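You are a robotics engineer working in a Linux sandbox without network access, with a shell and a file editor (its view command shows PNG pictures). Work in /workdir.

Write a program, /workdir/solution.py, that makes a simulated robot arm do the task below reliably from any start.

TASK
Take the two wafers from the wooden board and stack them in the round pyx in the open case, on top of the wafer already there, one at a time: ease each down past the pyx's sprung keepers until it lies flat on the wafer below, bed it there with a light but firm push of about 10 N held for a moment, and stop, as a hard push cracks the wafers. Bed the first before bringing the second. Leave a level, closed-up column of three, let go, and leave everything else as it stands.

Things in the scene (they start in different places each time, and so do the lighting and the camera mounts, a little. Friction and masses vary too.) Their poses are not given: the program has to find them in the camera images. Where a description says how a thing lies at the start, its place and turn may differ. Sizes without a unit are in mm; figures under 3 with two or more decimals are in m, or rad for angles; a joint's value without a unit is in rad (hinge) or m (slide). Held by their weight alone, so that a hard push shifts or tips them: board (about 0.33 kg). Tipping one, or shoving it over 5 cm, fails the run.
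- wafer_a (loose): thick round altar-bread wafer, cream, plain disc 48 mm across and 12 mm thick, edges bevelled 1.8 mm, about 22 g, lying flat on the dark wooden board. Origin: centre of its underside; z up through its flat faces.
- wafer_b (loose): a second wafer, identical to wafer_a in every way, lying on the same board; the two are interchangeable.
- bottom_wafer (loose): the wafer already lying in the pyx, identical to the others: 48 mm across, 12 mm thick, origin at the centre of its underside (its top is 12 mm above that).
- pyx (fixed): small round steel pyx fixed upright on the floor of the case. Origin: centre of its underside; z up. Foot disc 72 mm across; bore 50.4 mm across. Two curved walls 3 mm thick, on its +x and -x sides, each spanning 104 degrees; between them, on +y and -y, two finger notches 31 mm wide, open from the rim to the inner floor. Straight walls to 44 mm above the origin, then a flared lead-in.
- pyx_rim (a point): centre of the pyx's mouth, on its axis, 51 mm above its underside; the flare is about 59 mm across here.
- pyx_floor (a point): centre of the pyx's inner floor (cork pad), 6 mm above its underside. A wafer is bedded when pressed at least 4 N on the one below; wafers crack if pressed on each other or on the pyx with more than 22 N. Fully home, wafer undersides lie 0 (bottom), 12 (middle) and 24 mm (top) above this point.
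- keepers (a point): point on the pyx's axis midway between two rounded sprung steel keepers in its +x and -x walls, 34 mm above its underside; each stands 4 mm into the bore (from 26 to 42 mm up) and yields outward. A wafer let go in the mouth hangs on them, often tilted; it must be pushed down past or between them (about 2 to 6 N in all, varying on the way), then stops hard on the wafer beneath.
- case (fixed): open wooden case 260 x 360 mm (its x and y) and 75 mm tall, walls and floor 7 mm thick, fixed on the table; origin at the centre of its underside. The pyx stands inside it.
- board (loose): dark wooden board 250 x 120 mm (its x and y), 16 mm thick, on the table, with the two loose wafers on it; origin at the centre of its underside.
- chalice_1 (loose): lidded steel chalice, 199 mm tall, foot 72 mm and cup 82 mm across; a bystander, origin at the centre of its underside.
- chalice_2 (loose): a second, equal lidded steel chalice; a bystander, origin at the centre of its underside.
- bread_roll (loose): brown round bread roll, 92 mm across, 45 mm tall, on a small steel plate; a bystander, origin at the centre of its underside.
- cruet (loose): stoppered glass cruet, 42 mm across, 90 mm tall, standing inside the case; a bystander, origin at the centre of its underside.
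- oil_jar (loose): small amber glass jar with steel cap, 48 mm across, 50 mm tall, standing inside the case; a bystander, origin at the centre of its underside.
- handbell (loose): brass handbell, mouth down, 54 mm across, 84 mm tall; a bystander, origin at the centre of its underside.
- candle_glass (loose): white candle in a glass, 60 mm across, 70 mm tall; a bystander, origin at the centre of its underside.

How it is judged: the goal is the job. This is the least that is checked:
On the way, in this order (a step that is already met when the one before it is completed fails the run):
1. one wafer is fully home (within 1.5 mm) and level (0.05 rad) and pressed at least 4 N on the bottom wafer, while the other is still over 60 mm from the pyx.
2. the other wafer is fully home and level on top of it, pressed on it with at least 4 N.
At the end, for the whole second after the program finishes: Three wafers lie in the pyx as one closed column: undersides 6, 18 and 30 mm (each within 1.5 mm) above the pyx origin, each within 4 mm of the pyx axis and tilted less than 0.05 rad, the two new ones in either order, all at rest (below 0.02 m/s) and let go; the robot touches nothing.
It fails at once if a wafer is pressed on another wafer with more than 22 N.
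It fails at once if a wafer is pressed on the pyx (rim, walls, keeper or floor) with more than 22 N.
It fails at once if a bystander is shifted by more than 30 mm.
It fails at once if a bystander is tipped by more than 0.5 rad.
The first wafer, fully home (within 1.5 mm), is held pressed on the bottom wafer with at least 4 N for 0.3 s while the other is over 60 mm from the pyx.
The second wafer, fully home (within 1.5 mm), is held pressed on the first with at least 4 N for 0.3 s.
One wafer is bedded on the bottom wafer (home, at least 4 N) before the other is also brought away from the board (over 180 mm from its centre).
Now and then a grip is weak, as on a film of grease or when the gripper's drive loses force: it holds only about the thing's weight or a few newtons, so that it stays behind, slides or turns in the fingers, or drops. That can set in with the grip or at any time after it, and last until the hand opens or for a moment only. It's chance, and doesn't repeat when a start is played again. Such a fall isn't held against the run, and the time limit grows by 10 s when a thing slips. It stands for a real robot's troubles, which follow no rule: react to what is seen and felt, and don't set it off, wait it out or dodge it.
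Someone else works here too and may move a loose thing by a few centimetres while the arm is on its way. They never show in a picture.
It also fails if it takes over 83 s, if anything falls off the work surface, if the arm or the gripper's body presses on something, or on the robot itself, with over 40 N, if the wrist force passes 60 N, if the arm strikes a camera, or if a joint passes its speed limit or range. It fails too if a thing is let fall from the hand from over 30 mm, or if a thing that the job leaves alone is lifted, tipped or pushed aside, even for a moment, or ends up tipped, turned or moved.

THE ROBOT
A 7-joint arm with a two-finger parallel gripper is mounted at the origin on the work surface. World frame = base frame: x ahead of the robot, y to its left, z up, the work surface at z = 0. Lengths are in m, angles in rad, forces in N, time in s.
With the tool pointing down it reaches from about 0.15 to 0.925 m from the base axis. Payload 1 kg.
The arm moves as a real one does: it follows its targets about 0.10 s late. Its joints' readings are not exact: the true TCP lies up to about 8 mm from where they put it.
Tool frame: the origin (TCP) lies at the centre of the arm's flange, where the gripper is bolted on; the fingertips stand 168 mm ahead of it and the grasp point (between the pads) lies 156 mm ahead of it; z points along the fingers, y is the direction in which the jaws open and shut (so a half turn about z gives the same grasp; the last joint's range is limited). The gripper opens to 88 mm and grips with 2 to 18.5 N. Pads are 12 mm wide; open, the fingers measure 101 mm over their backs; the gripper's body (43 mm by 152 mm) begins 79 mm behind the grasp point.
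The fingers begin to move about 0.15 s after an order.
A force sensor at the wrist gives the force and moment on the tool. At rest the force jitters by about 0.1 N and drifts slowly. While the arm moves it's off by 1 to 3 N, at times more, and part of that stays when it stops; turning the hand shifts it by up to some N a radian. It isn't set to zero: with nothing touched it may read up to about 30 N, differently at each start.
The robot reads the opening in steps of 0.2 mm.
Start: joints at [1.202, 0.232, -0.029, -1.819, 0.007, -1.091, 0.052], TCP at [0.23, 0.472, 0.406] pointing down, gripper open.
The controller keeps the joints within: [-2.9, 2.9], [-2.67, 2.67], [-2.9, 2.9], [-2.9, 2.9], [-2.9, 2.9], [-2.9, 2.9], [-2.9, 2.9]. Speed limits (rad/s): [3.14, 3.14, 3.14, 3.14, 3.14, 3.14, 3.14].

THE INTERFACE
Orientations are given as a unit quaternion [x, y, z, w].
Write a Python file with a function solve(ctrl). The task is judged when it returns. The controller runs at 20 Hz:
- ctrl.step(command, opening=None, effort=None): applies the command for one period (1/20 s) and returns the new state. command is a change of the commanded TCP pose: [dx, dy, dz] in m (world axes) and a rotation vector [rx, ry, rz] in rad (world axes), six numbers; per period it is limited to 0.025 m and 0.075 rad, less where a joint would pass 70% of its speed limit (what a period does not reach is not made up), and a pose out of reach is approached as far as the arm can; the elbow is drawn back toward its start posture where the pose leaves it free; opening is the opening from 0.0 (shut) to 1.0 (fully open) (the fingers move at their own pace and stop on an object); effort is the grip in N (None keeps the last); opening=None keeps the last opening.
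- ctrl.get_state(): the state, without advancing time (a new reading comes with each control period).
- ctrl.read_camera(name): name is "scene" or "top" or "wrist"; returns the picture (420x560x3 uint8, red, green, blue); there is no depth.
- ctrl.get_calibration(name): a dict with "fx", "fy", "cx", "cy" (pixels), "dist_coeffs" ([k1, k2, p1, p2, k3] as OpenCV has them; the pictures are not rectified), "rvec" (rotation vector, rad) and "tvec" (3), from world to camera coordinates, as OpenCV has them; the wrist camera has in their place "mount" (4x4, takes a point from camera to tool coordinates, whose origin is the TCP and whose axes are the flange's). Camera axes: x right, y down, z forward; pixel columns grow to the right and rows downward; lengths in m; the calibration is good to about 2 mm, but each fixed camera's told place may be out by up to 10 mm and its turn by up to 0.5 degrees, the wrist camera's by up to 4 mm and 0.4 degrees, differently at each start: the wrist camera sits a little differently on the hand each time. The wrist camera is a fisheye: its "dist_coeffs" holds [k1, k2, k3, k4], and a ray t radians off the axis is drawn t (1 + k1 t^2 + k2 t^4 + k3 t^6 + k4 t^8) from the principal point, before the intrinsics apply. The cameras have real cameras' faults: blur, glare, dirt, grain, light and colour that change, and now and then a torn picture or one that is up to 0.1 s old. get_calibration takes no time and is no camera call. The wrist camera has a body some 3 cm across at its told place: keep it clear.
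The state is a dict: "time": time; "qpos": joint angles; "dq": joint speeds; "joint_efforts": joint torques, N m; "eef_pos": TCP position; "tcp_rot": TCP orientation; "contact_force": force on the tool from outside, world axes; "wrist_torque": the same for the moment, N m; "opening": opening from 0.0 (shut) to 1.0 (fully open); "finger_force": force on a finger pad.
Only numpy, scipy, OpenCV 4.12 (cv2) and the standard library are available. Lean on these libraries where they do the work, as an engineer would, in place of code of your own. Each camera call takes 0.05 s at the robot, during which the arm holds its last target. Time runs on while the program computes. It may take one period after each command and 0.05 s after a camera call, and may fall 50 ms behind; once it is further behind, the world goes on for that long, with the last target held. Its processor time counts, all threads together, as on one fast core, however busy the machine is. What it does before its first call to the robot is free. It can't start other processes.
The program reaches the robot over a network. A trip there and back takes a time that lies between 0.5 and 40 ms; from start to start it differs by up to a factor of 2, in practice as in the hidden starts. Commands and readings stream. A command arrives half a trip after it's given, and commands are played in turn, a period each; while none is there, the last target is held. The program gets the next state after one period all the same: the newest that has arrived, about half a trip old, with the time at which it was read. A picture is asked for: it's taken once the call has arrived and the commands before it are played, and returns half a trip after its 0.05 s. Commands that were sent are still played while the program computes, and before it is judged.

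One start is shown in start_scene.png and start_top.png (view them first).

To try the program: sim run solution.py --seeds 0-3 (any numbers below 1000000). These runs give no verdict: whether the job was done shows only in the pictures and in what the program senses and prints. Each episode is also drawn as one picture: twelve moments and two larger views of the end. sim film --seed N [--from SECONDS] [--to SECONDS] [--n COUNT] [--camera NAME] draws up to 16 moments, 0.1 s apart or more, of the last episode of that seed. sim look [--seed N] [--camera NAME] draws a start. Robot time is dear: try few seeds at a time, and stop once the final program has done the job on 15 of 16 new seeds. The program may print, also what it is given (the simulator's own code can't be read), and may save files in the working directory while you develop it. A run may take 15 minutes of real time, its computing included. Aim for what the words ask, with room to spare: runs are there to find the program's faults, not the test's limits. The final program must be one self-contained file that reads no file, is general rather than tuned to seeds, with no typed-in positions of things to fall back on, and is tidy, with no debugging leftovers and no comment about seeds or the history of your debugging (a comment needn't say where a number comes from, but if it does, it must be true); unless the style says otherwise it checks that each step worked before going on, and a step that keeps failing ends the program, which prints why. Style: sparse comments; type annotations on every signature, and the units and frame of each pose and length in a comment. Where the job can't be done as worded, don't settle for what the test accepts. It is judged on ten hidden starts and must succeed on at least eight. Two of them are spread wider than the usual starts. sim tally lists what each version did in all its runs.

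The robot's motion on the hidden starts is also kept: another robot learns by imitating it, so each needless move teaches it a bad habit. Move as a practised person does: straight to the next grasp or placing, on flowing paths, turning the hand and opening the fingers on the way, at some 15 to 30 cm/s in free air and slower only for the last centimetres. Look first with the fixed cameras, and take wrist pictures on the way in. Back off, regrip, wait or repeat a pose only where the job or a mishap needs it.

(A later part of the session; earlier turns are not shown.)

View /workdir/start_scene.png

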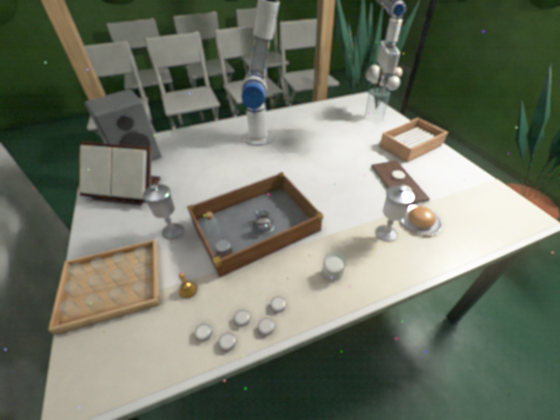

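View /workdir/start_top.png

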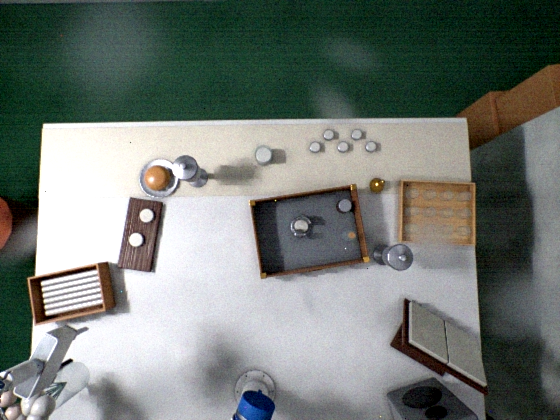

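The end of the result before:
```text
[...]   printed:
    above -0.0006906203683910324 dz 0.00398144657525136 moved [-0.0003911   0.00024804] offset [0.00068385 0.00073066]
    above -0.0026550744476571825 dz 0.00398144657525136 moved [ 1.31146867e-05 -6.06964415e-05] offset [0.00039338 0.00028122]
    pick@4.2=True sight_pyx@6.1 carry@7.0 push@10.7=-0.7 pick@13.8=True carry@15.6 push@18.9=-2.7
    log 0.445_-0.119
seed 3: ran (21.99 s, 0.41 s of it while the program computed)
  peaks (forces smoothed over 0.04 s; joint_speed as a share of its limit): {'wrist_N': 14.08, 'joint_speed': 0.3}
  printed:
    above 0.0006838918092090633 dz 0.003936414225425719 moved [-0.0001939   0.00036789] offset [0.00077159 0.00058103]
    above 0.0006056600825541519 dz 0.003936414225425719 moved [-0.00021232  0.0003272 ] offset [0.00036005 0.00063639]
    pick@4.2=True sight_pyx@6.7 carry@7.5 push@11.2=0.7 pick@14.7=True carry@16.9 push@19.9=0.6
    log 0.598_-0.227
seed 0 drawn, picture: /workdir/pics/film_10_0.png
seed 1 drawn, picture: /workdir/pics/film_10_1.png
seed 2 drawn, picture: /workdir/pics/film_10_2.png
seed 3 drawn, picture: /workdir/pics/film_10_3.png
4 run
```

```bash
cd /workdir; cat > plot.py <<'E'
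import pickle,sys,numpy as np,cv2,glob
def panel(series,xr,yr,w=480,h=300,title=''):
    im=np.full((h,w,3),255,np.uint8)
    f=lambda x,y:np.c_[(x-xr[0])/(xr[1]-xr[0])*w,h-(y-yr[0])/(yr[1]-yr[0])*h].astype(np.int32)
    for y in range(int(yr[0]),int(yr[1])+1):
        if y%5==0: cv2.polylines(im,[f(np.array(xr),np.array([y,y]))],0,(200,200,200))
    for x in range(int(xr[0]),int(xr[1])+1):
        if x%5==0: cv2.polylines(im,[f(np.array([x,x]),np.array(yr))],0,(200,200,200)); cv2.putText(im,str(x),(int(f(np.array([x]),np.array([0]))[0,0]),h-4),0,.35,(0,0,0))
    for x,y,c in series: cv2.polylines(im,[f(x,y)],0,c,1,cv2.LINE_AA)
    cv2.putText(im,title,(5,14),0,.45,(0,0,0)); return im
P=[]
for f in sys.argv[1:]:
    d=pickle.load(open(f,'rb'))
    for e in d['ev']:
        if e['name']!='push': continue
        L=[l for l in d['log'] if e['t0']+.11<l[1]['time']<=e['t1']]
        z=np.array([l[1]['eef_pos'][2]-.168-e['dz']-.0035-.007 for l in L])*1e3; F=np.array([l[1]['contact_force']-l[3] for l in L])
        P.append(panel([(z,F[:,0],(0,0,255)),(z,F[:,1],(0,160,0)),(z,F[:,2],(255,0,0))],(10,60),(-8,18),title=f[5:]+' %.1f'%e['t0']))
while len(P)%4: P.append(P[0]*0)
cv2.imwrite('v0.png',np.vstack([np.hstack(P[k:k+4]) for k in range(0,len(P),4)]))
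E
python3 plot.py logs/*.pkl
```

View /workdir/v0.png

View /workdir/pics/film_10_2.png

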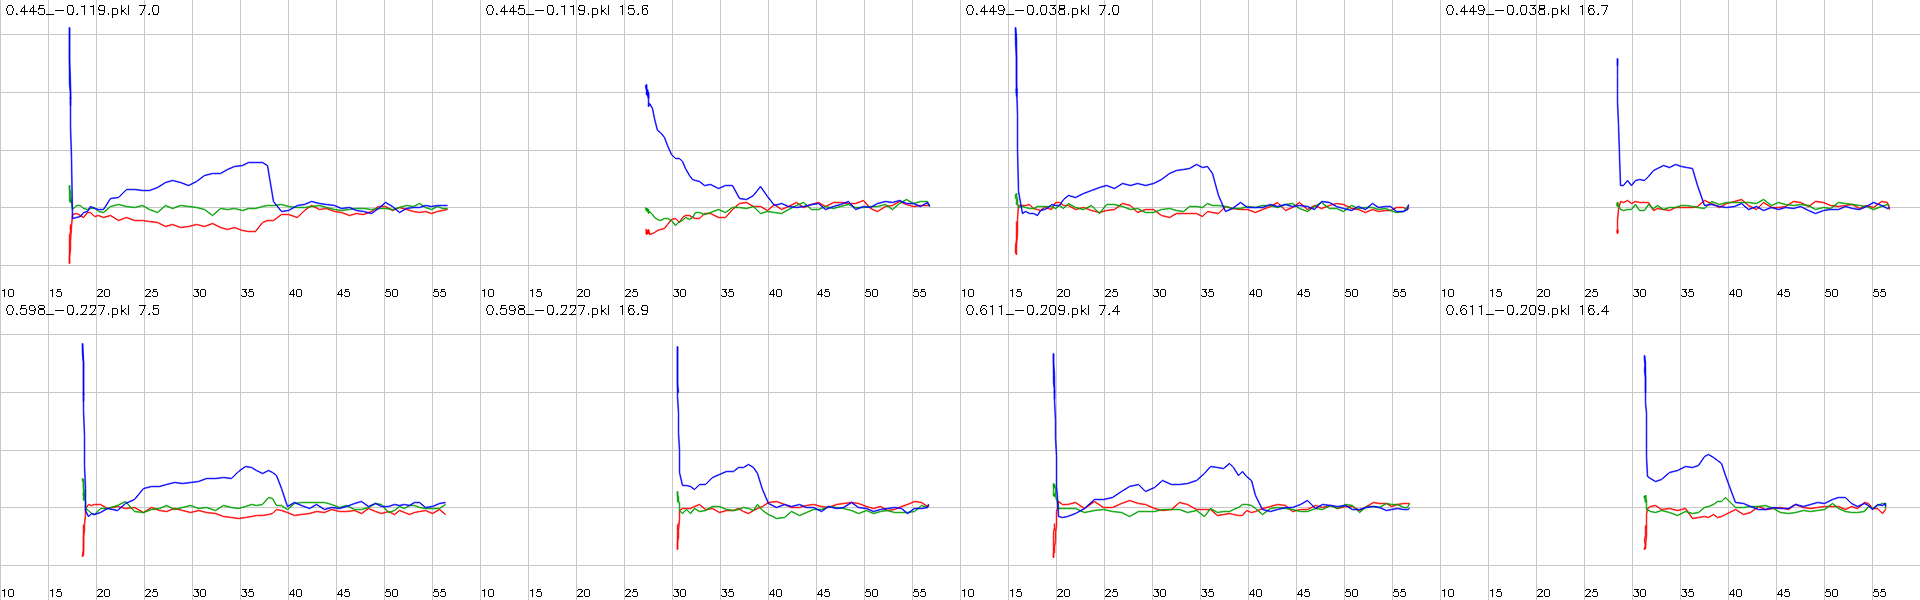

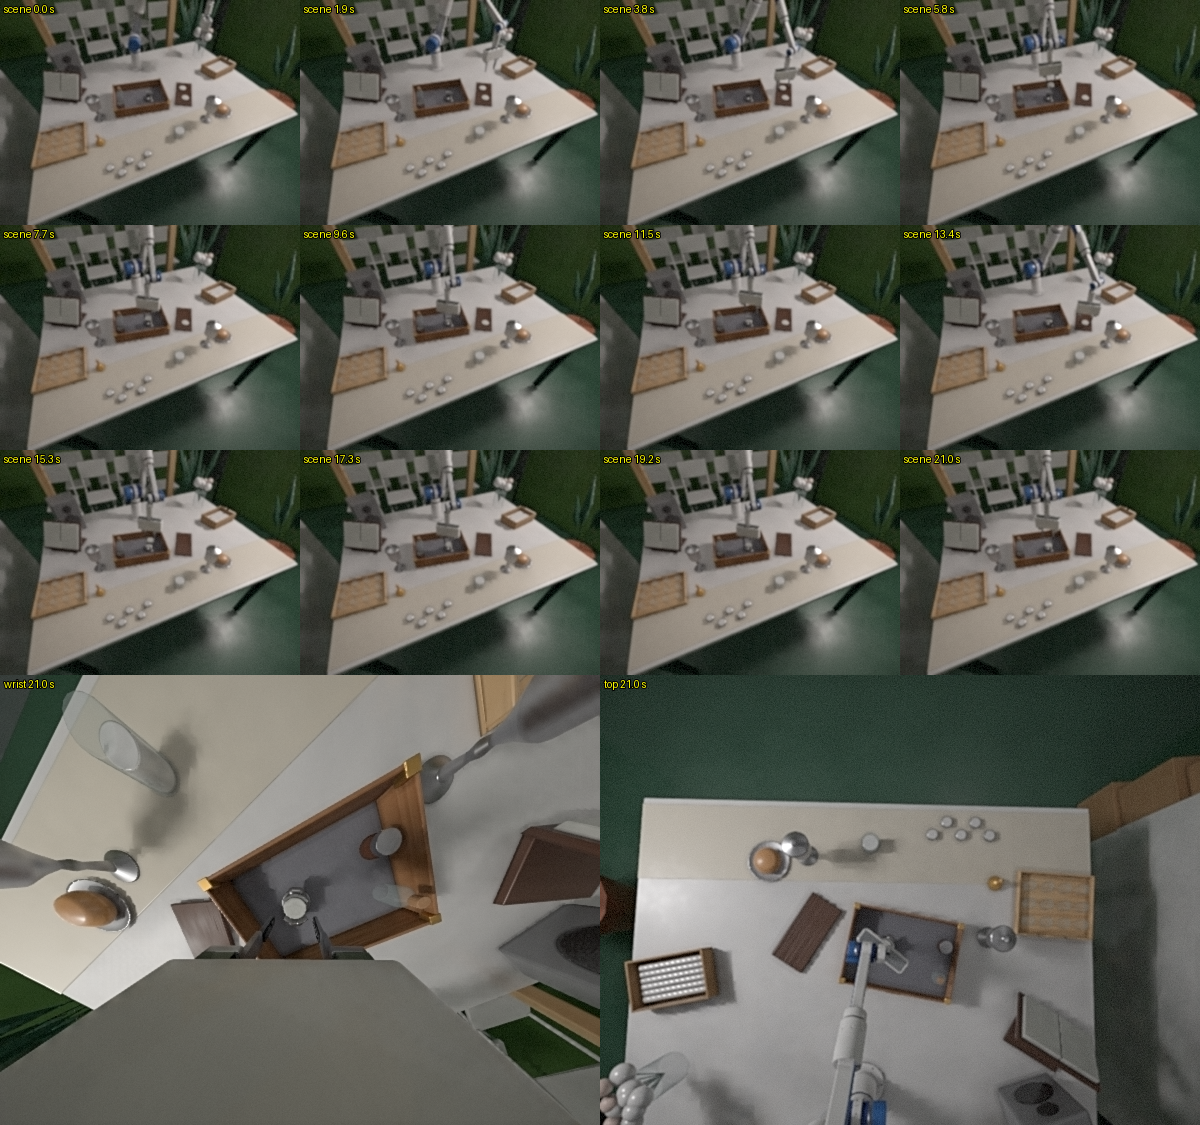

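```bash
cd /workdir; python3 - <<'E'
import pickle,numpy as np,cv2
d=pickle.load(open('logs/0.445_-0.119.pkl','rb'))
for t,s,ph,f0 in d['log']:
    if 12.9<s['time']<19.4 and (ph!='carry' or round(s['time']*20)%4==0): print(ph,'%.2f'%s['time'],(t[:3]*1e3).round(1),((s['eef_pos']-[0,0,.168])*1e3).round(1),(s['contact_force']-f0).round(1),round(s['opening']*88,1),round(s['finger_force'],1),s['wrist_torque'].round(2))
E
sim film --seed 2 --from 13.6 --to 19.6 --n 16 --camera wrist
```

```text
pick 12.94 [555.2 173.5  38.5] [555.7 172.2  45.8] [-0.2  0.1  0.5] 68.0 0.0 [ 0.11 -0.09  0.01]
pick 12.99 [555.2 173.6  35.5] [555.7 173.1  42.6] [ 0.  -0.1  0.4] 68.0 0.0 [ 0.11 -0.08  0.02]
pick 13.04 [555.3 173.7  32.5] [555.6 173.6  39.4] [-0.2  0.2  0.2] 68.0 0.0 [ 0.12 -0.08  0.02]
pick 13.09 [555.3 173.7  29.5] [555.5 173.7  36.3] [-0.1  0.2  0.2] 68.0 0.0 [ 0.11 -0.09  0.02]
pick 13.14 [555.3 173.8  26.5] [555.5 173.8  33.2] [0.  0.1 0.6] 68.0 0.0 [ 0.12 -0.08  0.01]
pick 13.19 [555.3 173.9  24.5] [555.4 173.8  30.2] [ 0.1 -0.6 -0.4] 68.0 0.0 [ 0.11 -0.09  0.02]
pick 13.24 [555.3 173.9  23.8] [555.4 173.8  27.4] [-0.1  0.2 -0.3] 68.0 0.0 [ 0.11 -0.09  0.02]
pick 13.29 [555.3 173.9  23.6] [555.3 173.8  25.4] [0.1 0.6 0.1] 68.0 0.0 [ 0.11 -0.08  0.01]
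pick 13.34 [555.3 173.9  23.6] [555.3 173.8  24.4] [-0.  -0.1 -0.2] 68.0 0.0 [ 0.1  -0.08  0.01]
pick 13.39 [555.3 173.9  23.6] [555.3 173.9  24.2] [0.  0.  0.1] 68.0 0.0 [ 0.1  -0.08  0.03]
pick 13.44 [555.3 173.9  23.6] [555.4 173.9  24.2] [-0.1 -0.2  0.1] 68.0 0.0 [ 0.12 -0.09  0.02]
pick 13.49 [555.3 173.9  23.6] [555.4 173.9  24.2] [-0.2 -0.2  0.1] 65.0 0.0 [ 0.11 -0.08  0.  ]
pick 13.54 [555.3 173.9  23.6] [555.3 174.   24.2] [-0.4 -0.1  0.2] 57.9 0.0 [ 0.11 -0.08  0.02]
pick 13.59 [555.3 173.9  23.6] [555.3 174.   24.2] [-0.5 -0.4 -0. ] 49.2 0.0 [ 0.11 -0.08  0.01]
pick 13.64 [555.3 173.9  23.6] [555.3 174.   24.2] [-0.1 -0.1 -0. ] 46.6 18.5 [ 0.09 -0.09  0.02]
pick 13.69 [555.3 173.9  23.6] [555.3 174.   24.2] [-0.2 -0.2  0.1] 46.6 18.5 [ 0.1  -0.1   0.01]
carry 13.81 [555.3 173.9  26.1] [555.3 174.1  24.2] [-0.3  0.   0.2] 46.6 18.5 [ 0.1  -0.08  0.02]
carry 14.01 [555.3 173.9  60.1] [554.  173.9  38.3] [-1.  -1.  -0.7] 46.6 18.5 [ 0.11 -0.08  0.02]
carry 14.21 [550.  161.9  93.8] [553.6 173.4  79.6] [-0.6  0.4 -0.2] 46.6 18.5 [ 0.14 -0.11  0.02]
carry 14.41 [532.  120.6 103.7] [542.4 145.7 103.1] [ 0.6 -0.3 -0.3] 46.6 18.5 [ 0.14 -0.11  0.01]
carry 14.61 [510.7  71.7 102.1] [521.4  97.1 104.1] [-0.1  0.7 -0.3] 46.6 18.5 [ 0.12 -0.09  0.01]
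carry 14.81 [488.3  20.4 100.2] [499.2  46.1 102. ] [ 0.   0.2 -0.1] 46.6 18.5 [ 0.1  -0.08  0.  ]
carry 15.01 [467.6 -27.   98.4] [477.   -4.8 100.2] [-0.9 -0.7  0.4] 46.6 18.5 [ 0.1  -0.08  0.01]
carry 15.21 [457.  -51.3  90.1] [460.5 -42.7  97.3] [ 0.4  0.9 -0.7] 46.6 18.5 [ 0.08 -0.09  0.01]
carry 15.41 [452.7 -61.3  73.8] [454.8 -56.5  83.4] [ 0.  -0.1  0.5] 46.6 18.5 [ 0.11 -0.09  0.01]
push 15.61 [451.8 -63.2  70.6] [451.5 -63.6  71.6] [-0.4 -0.1 -0. ] 46.6 18.5 [ 0.08 -0.08  0.01]
push 15.66 [451.8 -63.2  70.6] [451.6 -63.7  71.3] [-0.1  0.1 -0.2] 46.6 18.5 [ 0.09 -0.08  0.01]
push 15.71 [451.8 -63.2  69.4] [451.8 -63.5  71.3] [0.3 0.1 0.1] 47.0 7.3 [ 0.11 -0.09  0.02]
push 15.76 [451.8 -63.2  68.3] [452.  -63.3  71.1] [0.2 0.6 0.4] 47.0 6.5 [ 0.11 -0.09  0.01]
push 15.81 [451.8 -63.2  68.1] [452.1 -63.1  70.4] [0.2 0.5 0.1] 47.0 6.4 [ 0.11 -0.08 -0.  ]
push 15.86 [451.8 -63.2  67.4] [452.1 -63.   69.6] [0.1 0.3 0.4] 47.0 6.4 [ 0.1  -0.09  0.01]
push 15.91 [451.8 -63.2  66.6] [452.  -63.   68.9] [0.3 0.7 0.3] 47.0 6.4 [ 0.11 -0.09  0.01]
push 15.96 [451.8 -63.2  65.9] [452.  -63.   68.2] [0.6 0.3 0.6] 47.0 6.4 [ 0.11 -0.1   0.01]
push 16.01 [451.8 -63.2  65.2] [452.  -63.   67.4] [ 0.2 -0.2  0.5] 47.0 6.4 [ 0.11 -0.09  0.02]
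push 16.06 [451.8 -63.2  64.4] [452.  -63.   66.7] [0.1 0.3 0.5] 47.0 6.4 [ 0.1  -0.08  0.01]
push 16.11 [451.8 -63.2  63.7] [452.  -63.   65.9] [-0.3  0.1  0.3] 47.0 6.4 [ 0.1  -0.08  0.  ]
push 16.16 [451.8 -63.2  62.9] [452.  -63.1  65.2] [-0.1  0.1  0.1] 47.0 6.4 [ 0.1  -0.08  0.02]
push 16.21 [451.8 -63.2  62.2] [452.  -63.1  64.4] [ 0.6 -0.   0.1] 47.0 6.4 [ 0.11 -0.08  0.01]
push 16.26 [451.8 -63.2  61.4] [451.9 -63.1  63.6] [ 0.3 -0.  -0.2] 47.0 6.4 [ 0.11 -0.09  0.02]
push 16.31 [451.8 -63.2  60.6] [452.  -63.1  62.9] [0.4 0.2 0.6] 47.0 6.4 [ 0.11 -0.09  0.02]
push 16.36 [451.8 -63.2  59.9] [452.  -63.1  62.1] [0.4 0.1 0.3] 47.0 6.4 [ 0.11 -0.1   0.01]
push 16.41 [451.8 -63.2  59.1] [451.9 -63.1  61.3] [ 0.4 -0.   0.1] 47.0 6.4 [ 0.12 -0.09  0.01]
push 16.46 [451.8 -63.2  58.3] [451.9 -63.1  60.5] [ 0.1  0.1 -0.1] 47.0 6.4 [ 0.11 -0.09  0.01]
push 16.51 [451.8 -63.2  57.5] [451.9 -63.1  59.8] [ 0.5 -0.2  0.3] 47.0 6.4 [ 0.11 -0.09  0.02]
push 16.56 [451.8 -63.2  56.8] [452.  -63.1  59. ] [ 0.3 -0.1  0.3] 47.0 6.4 [ 0.12 -0.09  0.02]
push 16.61 [451.8 -63.2  56. ] [451.9 -63.1  58.2] [0.  0.4 0.1] 47.0 6.4 [ 0.09 -0.09  0.01]
push 16.66 [451.8 -63.2  55.2] [451.9 -63.1  57.4] [ 0.5  0.2 -0. ] 47.0 6.4 [ 0.1  -0.09  0.01]
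push 16.71 [451.8 -63.2  54.4] [452.  -63.1  56.7] [ 0.1 -0.2  0.1] 47.0 6.4 [ 0.08 -0.11  0.  ]
push 16.76 [451.8 -63.2  53.7] [452.  -63.1  55.9] [-0.2 -0.5  0.3] 47.0 6.4 [ 0.1  -0.11  0.02]
push 16.81 [451.8 -63.2  52.9] [452.  -63.2  55.2] [ 0.3 -0.4  0.2] 47.0 6.4 [ 0.08 -0.11  0.02]
push 16.86 [451.8 -63.2  52.2] [451.9 -63.2  54.4] [-0.2 -0.4  1. ] 47.0 6.4 [ 0.1  -0.07  0.01]
push 16.91 [451.8 -63.2  51.4] [451.9 -63.2  53.7] [ 0.1 -0.5  1.8] 47.0 6.4 [ 0.08 -0.05  0.01]
push 16.96 [451.8 -63.2  50.7] [452.  -63.2  53. ] [0.1 0.1 1.1] 47.2 6.4 [ 0.1  -0.07  0.02]
push 17.01 [451.8 -63.2  50. ] [452.  -63.2  52.2] [ 0.5 -0.   0.7] 47.2 6.4 [ 0.09 -0.07  0.01]
push 17.06 [451.8 -63.2  49.2] [452.  -63.2  51.5] [ 0.4 -0.   0.8] 47.2 6.4 [ 0.09 -0.08  0.02]
push 17.11 [451.8 -63.2  48.5] [452.  -63.2  50.7] [-0.1 -0.   1.9] 46.8 18.5 [ 0.06 -0.04 -0.  ]
push 17.16 [451.8 -63.2  47.7] [452.  -63.3  50.1] [-0.8 -0.4  1.9] 46.8 18.5 [ 0.02 -0.01  0.02]
push 17.21 [451.8 -63.2  47.1] [451.9 -63.4  49.3] [-0.9 -0.1  1.6] 46.8 18.5 [0.01 0.02 0.01]
push 17.26 [451.8 -63.2  46.7] [451.8 -63.4  48.5] [-0.5 -0.4  2. ] 46.8 18.5 [-0.01  0.03  0.02]
push 17.31 [451.8 -63.2  46.3] [451.7 -63.4  47.8] [-0.5 -0.6  2. ] 46.8 18.5 [-0.02  0.05 -0.  ]
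push 17.36 [451.8 -63.2  45.9] [451.6 -63.4  47.3] [-0.9 -0.4  2.3] 46.8 18.5 [-0.04  0.07  0.01]
push 17.41 [451.8 -63.2  45.5] [451.7 -63.5  46.9] [-0.9 -0.4  2.4] 46.8 18.5 [-0.03  0.11  0.01]
push 17.46 [451.8 -63.2  45.1] [451.7 -63.4  46.6] [-0.8 -0.9  2.5] 46.8 18.5 [-0.04  0.11  0.02]
push 17.51 [451.8 -63.2  44.7] [451.8 -63.4  46.3] [-0.7 -1.   2.8] 46.8 18.5 [-0.05  0.13  0.02]
push 17.56 [451.8 -63.2  44.3] [451.9 -63.4  45.9] [-0.7 -0.8  3.4] 46.8 18.5 [-0.05  0.13  0.02]
push 17.61 [451.8 -63.2  43.9] [452.  -63.4  45.6] [-0.9 -1.1  4. ] 46.8 18.5 [-0.07  0.14  0.01]
push 17.66 [451.8 -63.2  43.5] [452.  -63.4  45.2] [-1.3 -1.2  4.3] 46.8 18.5 [-0.07  0.19  0.01]
push 17.71 [451.8 -63.2  43.1] [452.  -63.4  44.9] [-1.  -1.6  4.3] 46.8 18.5 [-0.08  0.18  0.01]
push 17.76 [451.8 -63.2  42.7] [452.  -63.4  44.4] [-1.  -1.1  4.6] 46.8 18.5 [-0.08  0.18  0.02]
push 17.81 [451.8 -63.2  42.3] [452.  -63.4  44. ] [-1.4 -1.   5.4] 46.8 18.5 [-0.09  0.2   0.  ]
push 17.86 [451.8 -63.2  41.9] [452.  -63.4  43.7] [-1.8 -1.   6.1] 46.8 18.5 [-0.09  0.22  0.  ]
push 17.91 [451.7 -63.3  41.5] [452.  -63.4  43.3] [-1.9 -1.1  6.5] 46.8 18.5 [-0.1   0.24  0.01]
push 17.96 [451.7 -63.3  41.1] [452.  -63.4  43. ] [-2.  -1.   6.7] 46.8 18.5 [-0.09  0.25  0.  ]
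push 18.01 [451.6 -63.3  40.7] [452.  -63.4  42.7] [-2.2 -0.8  7.8] 46.8 18.5 [-0.08  0.29  0.  ]
push 18.06 [451.6 -63.3  40.6] [452.  -63.4  42.4] [-2.2 -0.6  8.6] 46.8 18.5 [-0.08  0.3   0.01]
push 18.11 [451.5 -63.4  40.5] [452.  -63.4  42.2] [-2.3 -0.4  9. ] 46.8 18.5 [-0.08  0.33 -0.01]
push 18.16 [451.5 -63.4  40.5] [451.9 -63.4  42.1] [-1.9 -0.5  8.8] 46.8 18.5 [-0.08  0.32 -0.  ]
push 18.21 [451.4 -63.4  40.5] [451.9 -63.4  42.1] [-2.2 -0.5  9.4] 46.8 18.5 [-0.07  0.31 -0.01]
push 18.26 [451.4 -63.4  40.5] [451.9 -63.4  42. ] [-2.1 -0.3 10. ] 46.8 18.5 [-0.05  0.33 -0.  ]
push 18.31 [451.3 -63.4  40.5] [451.9 -63.4  42. ] [-2.  -0.2  9.5] 46.8 18.5 [-0.06  0.32 -0.  ]
push 18.36 [451.3 -63.4  40.4] [451.9 -63.3  42. ] [-2.3 -0.4  9.9] 46.8 18.5 [-0.06  0.32 -0.  ]
push 18.41 [451.2 -63.4  40.4] [451.9 -63.4  41.9] [-2.  -0.1 10.3] 46.8 18.5 [-0.07  0.32 -0.02]
push 18.46 [451.2 -63.4  40.4] [451.9 -63.4  41.9] [-2.  -0.3  9.7] 46.8 18.5 [-0.06  0.29  0.  ]
push 18.51 [451.1 -63.4  40.4] [451.9 -63.3  41.9] [-2.1 -0.1  9.7] 46.8 18.5 [-0.06  0.29 -0.  ]
push 18.56 [451.1 -63.4  40.4] [451.9 -63.4  41.9] [-2.2 -0.2 10.2] 46.8 18.5 [-0.05  0.31 -0.  ]
push 18.61 [451.  -63.4  40.4] [451.8 -63.4  41.9] [-2.2 -0.3  9.8] 46.8 18.5 [-0.05  0.29 -0.  ]
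push 18.66 [451.  -63.4  40.4] [451.8 -63.4  41.8] [-2.  -0.1 10.1] 46.8 18.5 [-0.06  0.29  0.01]
push 18.71 [450.9 -63.4  40.4] [451.8 -63.3  41.9] [-2.  -0.1 10.4] 46.8 18.5 [-0.06  0.28  0.01]
push 18.76 [450.9 -63.4  40.4] [451.8 -63.3  41.8] [-2.3 -0.1 10.7] 46.8 18.5 [-0.04  0.29 -0.  ]
push 18.81 [450.8 -63.4  40.5] [451.8 -63.3  41.8] [-1.9 -0.2 10.3] 46.8 18.5 [-0.05  0.26  0.01]
push 18.86 [450.8 -63.4  41.8] [451.8 -63.3  41.8] [-1.9 -0.  10.6] 46.8 18.5 [-0.05  0.26 -0.  ]
let_go 18.91 [450.8 -63.4  41.8] [451.8 -63.4  41.8] [-1.5 -0.3  8. ] 46.8 18.5 [-0.07  0.19  0.  ]
let_go 18.96 [450.8 -63.4  41.8] [451.7 -63.3  41.9] [-0.7 -0.4  5.7] 46.8 18.5 [-0.15  0.03 -0.01]
let_go 19.01 [450.8 -63.4  41.8] [451.8 -63.3  41.9] [-0.6 -0.6  5.6] 46.8 18.5 [-0.15 -0.02 -0.01]
let_go 19.06 [450.8 -63.4  41.8] [451.6 -63.   41.7] [0.1 0.2 0.4] 49.8 0.0 [ 0.11 -0.09  0.01]
let_go 19.11 [450.8 -63.4  41.8] [451.3 -62.6  41.5] [0.4 0.2 0.4] 55.9 0.0 [ 0.11 -0.08  0.02]
 19.16 [450.8 -63.4  44.3] [451.1 -62.5  41.3] [0.  0.4 0.3] 58.5 0.0 [ 0.11 -0.09  0.01]
 19.21 [450.8 -63.4  49.3] [450.7 -62.4  41.9] [0.2 0.3 0.2] 59.6 0.0 [ 0.1  -0.09  0.02]
 19.26 [450.8 -63.4  56.8] [450.  -62.4  44.1] [-0.2 -0.5 -0.2] 59.8 0.0 [ 0.1  -0.09  0.01]
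 19.31 [450.8 -63.4  66.8] [449.6 -62.3  49. ] [ 0.2 -0.3 -0.5] 60.0 0.0 [ 0.11 -0.09  0.01]
 19.36 [450.8 -63.4  76.2] [449.7 -62.3  56.6] [-0.   0.3 -1.1] 60.0 0.0 [ 0.12 -0.09  0.02]
picture: /workdir/pics/part_3_2.png
```

```bash
cd /workdir; sim film --seed 2 --from 16.5 --to 18.9 --n 4 --camera wrist; sim film --seed 2 --from 19.2 --to 20.2 --n 4 --camera wrist;  sim film --seed 3 --from 19.6 --to 21.2 --n 4 --camera wrist; python3 -c "
import cv2,numpy as np
R=[]
for f in ('part_4_2','part_5_2','part_6_3'):
    a=cv2.imread(f'pics/{f}.png')
    R.append(np.hstack([cv2.resize(a[y+195:y+285,x+248:x+338],None,fx=5.3,fy=5.3,interpolation=cv2.INTER_CUBIC) for y in (0,450) for x in (0,600)]))
cv2.imwrite('v1.png',np.vstack(R))
"
```

View /workdir/v1.png

```text
picture: /workdir/pics/part_4_2.png
picture: /workdir/pics/part_5_2.png
picture: /workdir/pics/part_6_3.png
```

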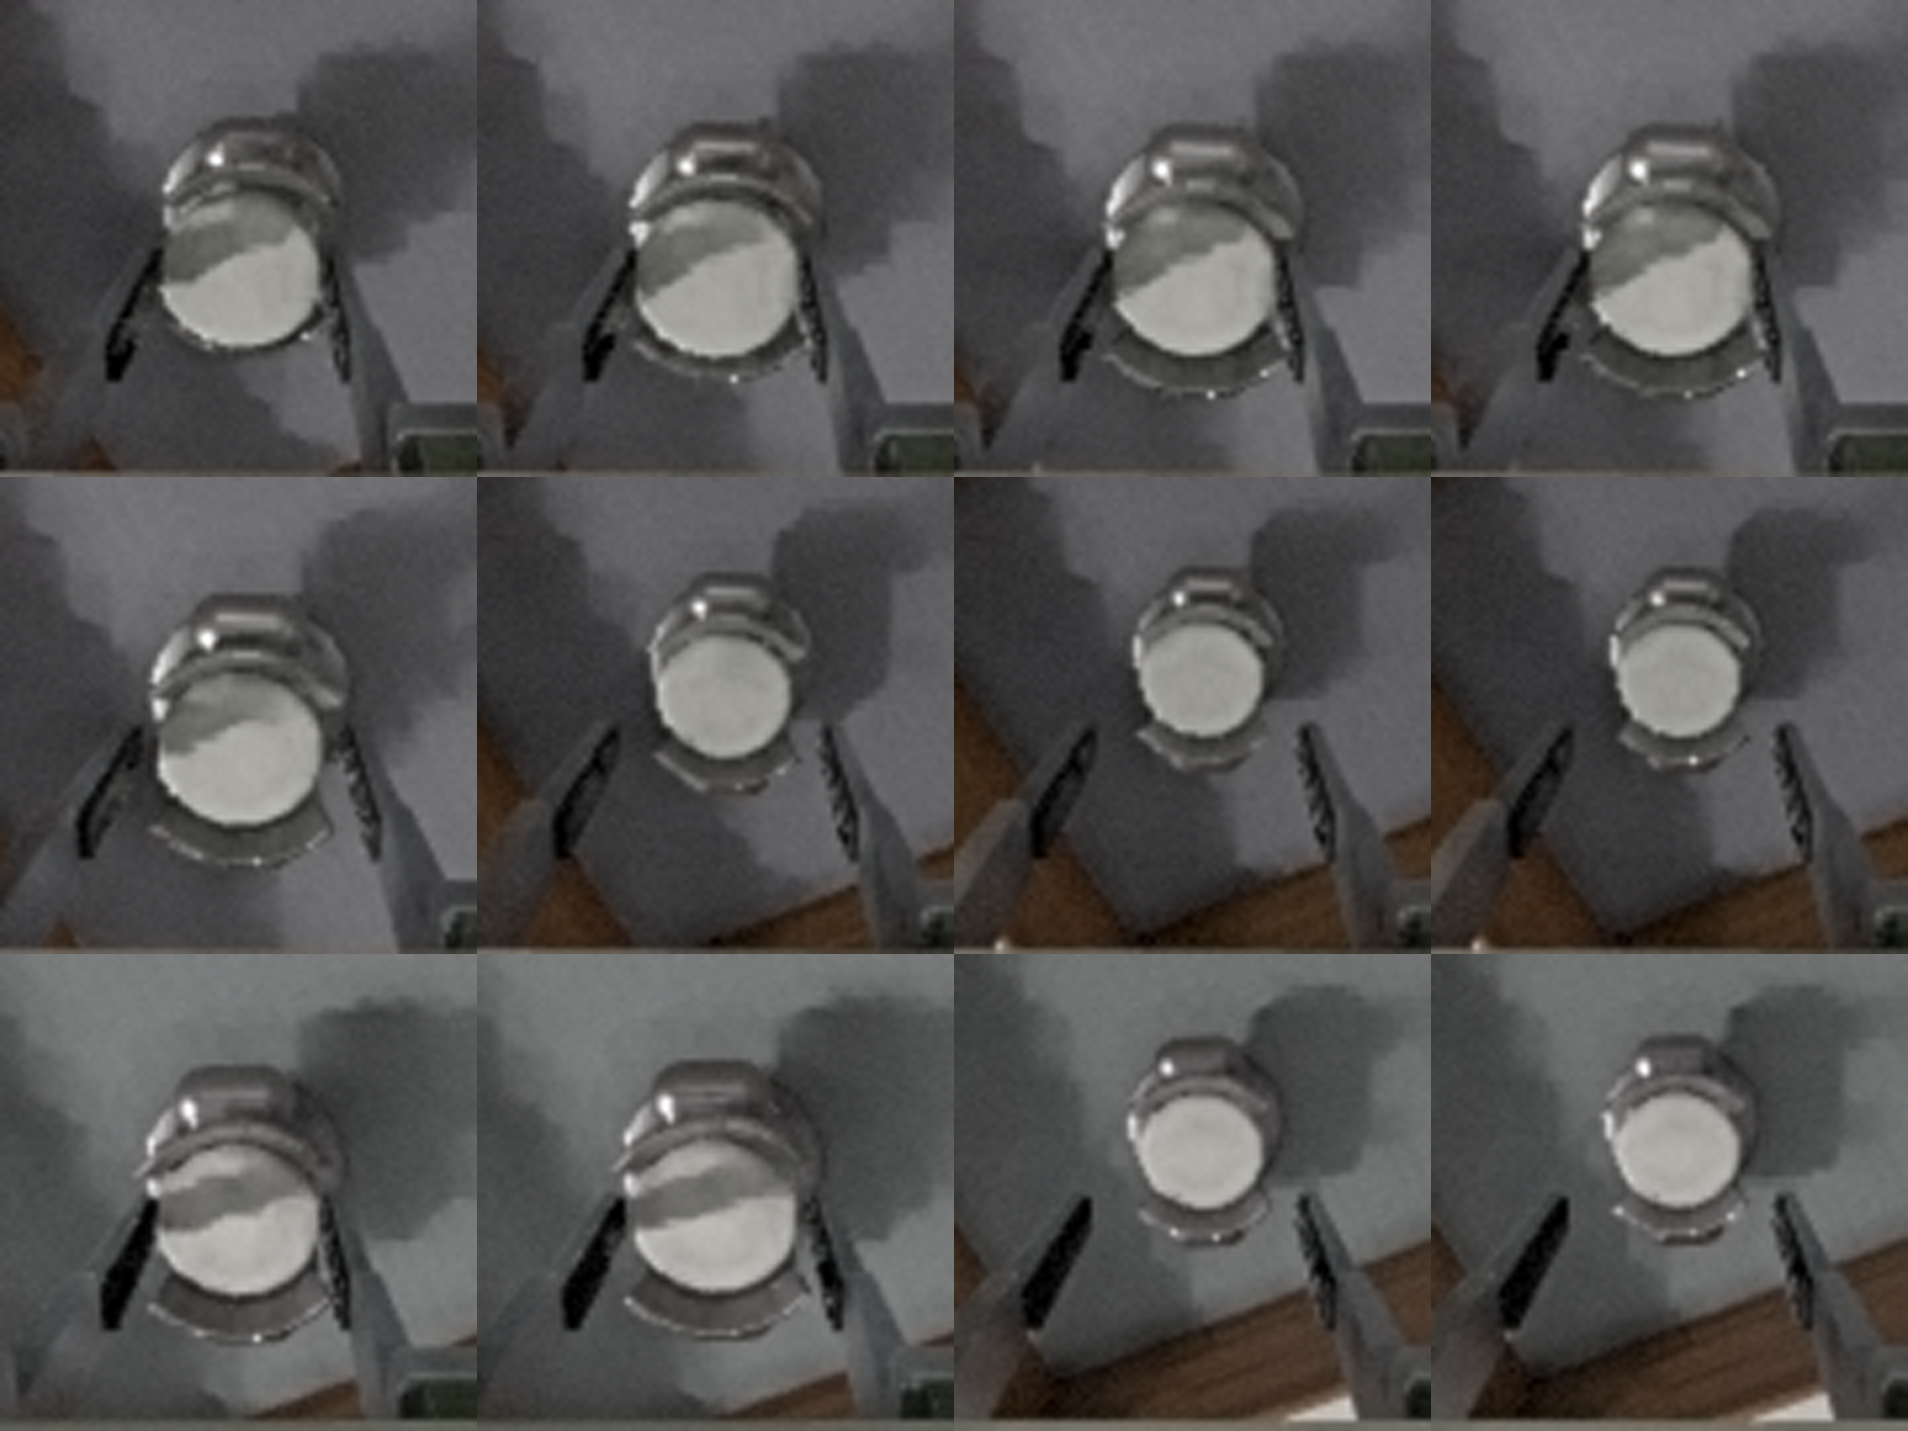

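```bash
cd /workdir; python3 - <<'E'
import pickle,numpy as np,glob
np.set_printoptions(linewidth=200,suppress=True)
for f in sorted(glob.glob('logs/*.pkl')):
    d=pickle.load(open(f,'rb'))
    for e in d['ev']:
        if e['name'] not in('push','feel_floor'): continue
        L=[l for l in d['log'] if e['t0']+.11<l[1]['time']<=e['t1']+.25]
        F=np.array([l[1]['contact_force']-l[3] for l in L]); z=np.array([l[1]['eef_pos'][2]-.168 for l in L])*1e3; t=np.array([l[0][2] for l in L])*1e3
        k=np.argmax(F[:,2]>(7 if e['name']=='push' else 3)); k=max(k-4,0)
        print(f,e['name'],len(L)); print(' F',F[k:k+22,2].round(1)); print(' z',(z-z.min())[k:k+22].round(1)); print(' l',(z-t)[k:k+22].round(1))
E
```

```text
logs/0.445_-0.119.pkl feel_floor 16
 F [ 0.1  0.2  0.4  0.5  9.7 14.5 -0.2  0.5  0.2  0.2]
 z [3.4 2.5 1.6 0.6 0.1 0.  0.5 1.9 2.9 3.3]
 l [ 2.6  2.6  2.6  2.5  2.9 -3.6 -3.1 -1.7 -0.7 -0.3]
logs/0.445_-0.119.pkl push 78
 F [-0.8 -0.8 -0.9  4.3  7.1 10.6 12.9 15.1 15.7 14.2 12.2 10.8 10.   9.5  9.5  9.5  9.5  9.5  8.9  2.   0.1  0.1]
 z [1.1 0.7 0.4 0.2 0.1 0.1 0.1 0.  0.  0.  0.1 0.1 0.1 0.1 0.1 0.1 0.1 0.1 0.1 0.2 0.2 0.3]
 l [ 1.4  1.4  1.4  1.7  2.   2.   2.   1.9  1.7  1.5  1.4  1.4  1.4  1.4  1.4  1.4  1.4  1.5 -0.   0.1  0.1  0.1]
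logs/0.445_-0.119.pkl push 69
 F [ 5.4  6.1  6.5  6.7  7.8  8.6  9.   8.8  9.4 10.   9.5  9.9 10.3  9.7  9.7 10.2  9.8 10.1 10.4 10.7 10.3 10.6]
 z [2.6 2.2 1.8 1.5 1.2 0.9 0.7 0.6 0.6 0.6 0.5 0.5 0.5 0.4 0.4 0.4 0.4 0.4 0.4 0.4 0.3 0.3]
 l [ 1.8  1.8  1.9  1.9  2.   1.8  1.6  1.6  1.6  1.6  1.5  1.5  1.5  1.5  1.5  1.5  1.4  1.4  1.4  1.4  1.3 -0. ]
logs/0.449_-0.038.pkl feel_floor 15
 F [-0.  -0.2 -0.3 -0.   7.1  9.7 -0.4 -0.3 -0.4 -0.5]
 z [3.3 2.3 1.5 0.5 0.1 0.  0.4 1.6 2.6 3. ]
 l [ 2.7  2.6  2.6  2.6  3.  -3.6 -3.2 -2.  -1.  -0.6]
logs/0.449_-0.038.pkl push 84
 F [-0.3 -0.5  1.4  5.1  8.  10.9 12.7 13.7 14.8 15.6 14.5 13.  11.3 10.5 10.   9.9 10.  10.3  9.6  3.6  1.5  0.6]
 z [1.1 0.7 0.4 0.3 0.2 0.2 0.1 0.1 0.1 0.1 0.1 0.1 0.1 0.2 0.2 0.2 0.2 0.2 0.2 0.3 0.3 0.4]
 l [1.4 1.4 1.4 1.7 2.1 2.1 2.1 1.9 1.8 1.7 1.5 1.4 1.3 1.3 1.3 1.3 1.3 1.3 0.  0.1 0.2 0.2]
logs/0.449_-0.038.pkl push 65
 F [ 1.9  2.4  1.9  1.9  7.2  9.2  9.8 10.3 10.5 10.9 11.3 11.5 11.6 11.9 12.1 12.4 12.4 12.6 12.9 12.4  7.   4.9]
 z [1.9 1.5 1.1 0.6 0.5 0.4 0.4 0.4 0.4 0.4 0.4 0.4 0.4 0.4 0.4 0.4 0.4 0.4 0.4 0.3 0.4 0.5]
 l [ 1.4  1.4  1.4  1.4  1.7  1.7  1.7  1.7  1.7  1.7  1.6  1.6  1.5  1.5  1.4  1.4  1.3  1.2  1.1 -0.   0.1  0.1]
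logs/0.598_-0.227.pkl feel_floor 16
 F [ 0.3  0.5 -0.1  0.2  9.6 12.9 -0.1 -0.   0.3  0.1]
 z [3.4 2.5 1.5 0.6 0.1 0.  0.5 1.9 2.9 3.3]
 l [ 2.6  2.6  2.6  2.5  2.9 -3.6 -3.1 -1.7 -0.7 -0.3]
logs/0.598_-0.227.pkl push 77
 F [-0.2  1.6  3.7  6.1  8.5 10.7 12.6 14.2 13.5 12.6 11.6 11.  10.5 10.2  9.8  9.8  9.9  9.2  3.3  1.3  1.5  0.4]
 z [1.  0.9 0.9 0.8 0.8 0.7 0.7 0.7 0.7 0.7 0.7 0.7 0.7 0.7 0.7 0.8 0.8 0.8 0.9 0.9 0.9 0.6]
 l [ 1.3  1.6  1.9  2.3  2.6  2.6  2.6  2.5  2.3  2.3  2.2  2.2  2.1  2.1  2.1  2.1  2.1 -0.   0.1  0.1  0.2 -0.1]
logs/0.598_-0.227.pkl push 62
 F [ 2.   3.1  4.9  6.5  8.2  9.7 10.8 11.7 12.6 13.2 14.  13.2 12.6 12.1 11.4 10.9 10.7 10.   5.5  4.4  3.9 -0.1]
 z [1.3 1.  0.9 0.9 0.9 0.8 0.8 0.8 0.8 0.8 0.8 0.8 0.8 0.8 0.8 0.8 0.8 0.8 0.9 0.9 0.9 0.5]
 l [ 1.3  1.3  1.7  2.   2.4  2.4  2.4  2.4  2.3  2.2  2.1  2.   1.9  1.8  1.8  1.8  1.7  0.   0.1  0.1  0.1 -0.3]
logs/0.611_-0.209.pkl feel_floor 17
 F [-0.2 -0.6 -0.1  0.  11.2 16.4 -0.7 -0.3 -0.2 -0.2]
 z [3.4 2.5 1.5 0.6 0.1 0.  0.6 2.  3.  3.4]
 l [ 2.6  2.5  2.5  2.5  2.9 -3.6 -3.1 -1.6 -0.6 -0.2]
logs/0.611_-0.209.pkl push 77
 F [ 1.9  3.5  4.6  6.1  7.5  9.3 10.3 11.5 12.6 13.4 13.  12.2 11.4 10.9 10.9 10.3 10.  10.   9.4  3.9  2.1  1.7]
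 z [1.  1.  1.  0.9 0.9 0.9 0.8 0.8 0.8 0.7 0.7 0.8 0.8 0.8 0.8 0.8 0.8 0.8 0.8 0.9 1.  1. ]
 l [1.5 1.9 2.2 2.5 2.9 3.  3.  2.9 2.8 2.7 2.6 2.6 2.5 2.5 2.4 2.4 2.4 2.4 0.  0.1 0.2 0.2]
logs/0.611_-0.209.pkl push 63
 F [ 2.7  4.5  5.1  6.9  8.1  9.1 10.3 11.2 11.7 12.2 12.8 13.2 12.5 12.  11.3 10.9 10.8 10.   5.5  4.7  4.1  0.4]
 z [1.3 1.2 1.2 1.1 1.1 1.1 1.  1.  1.  1.  1.  1.  1.  1.  1.  1.  1.  1.  1.1 1.1 1.1 0.6]
 l [ 1.1  1.4  1.8  2.1  2.5  2.5  2.5  2.5  2.5  2.4  2.3  2.2  2.1  2.   2.   2.   2.  -0.   0.   0.1  0.1 -0.4]
```

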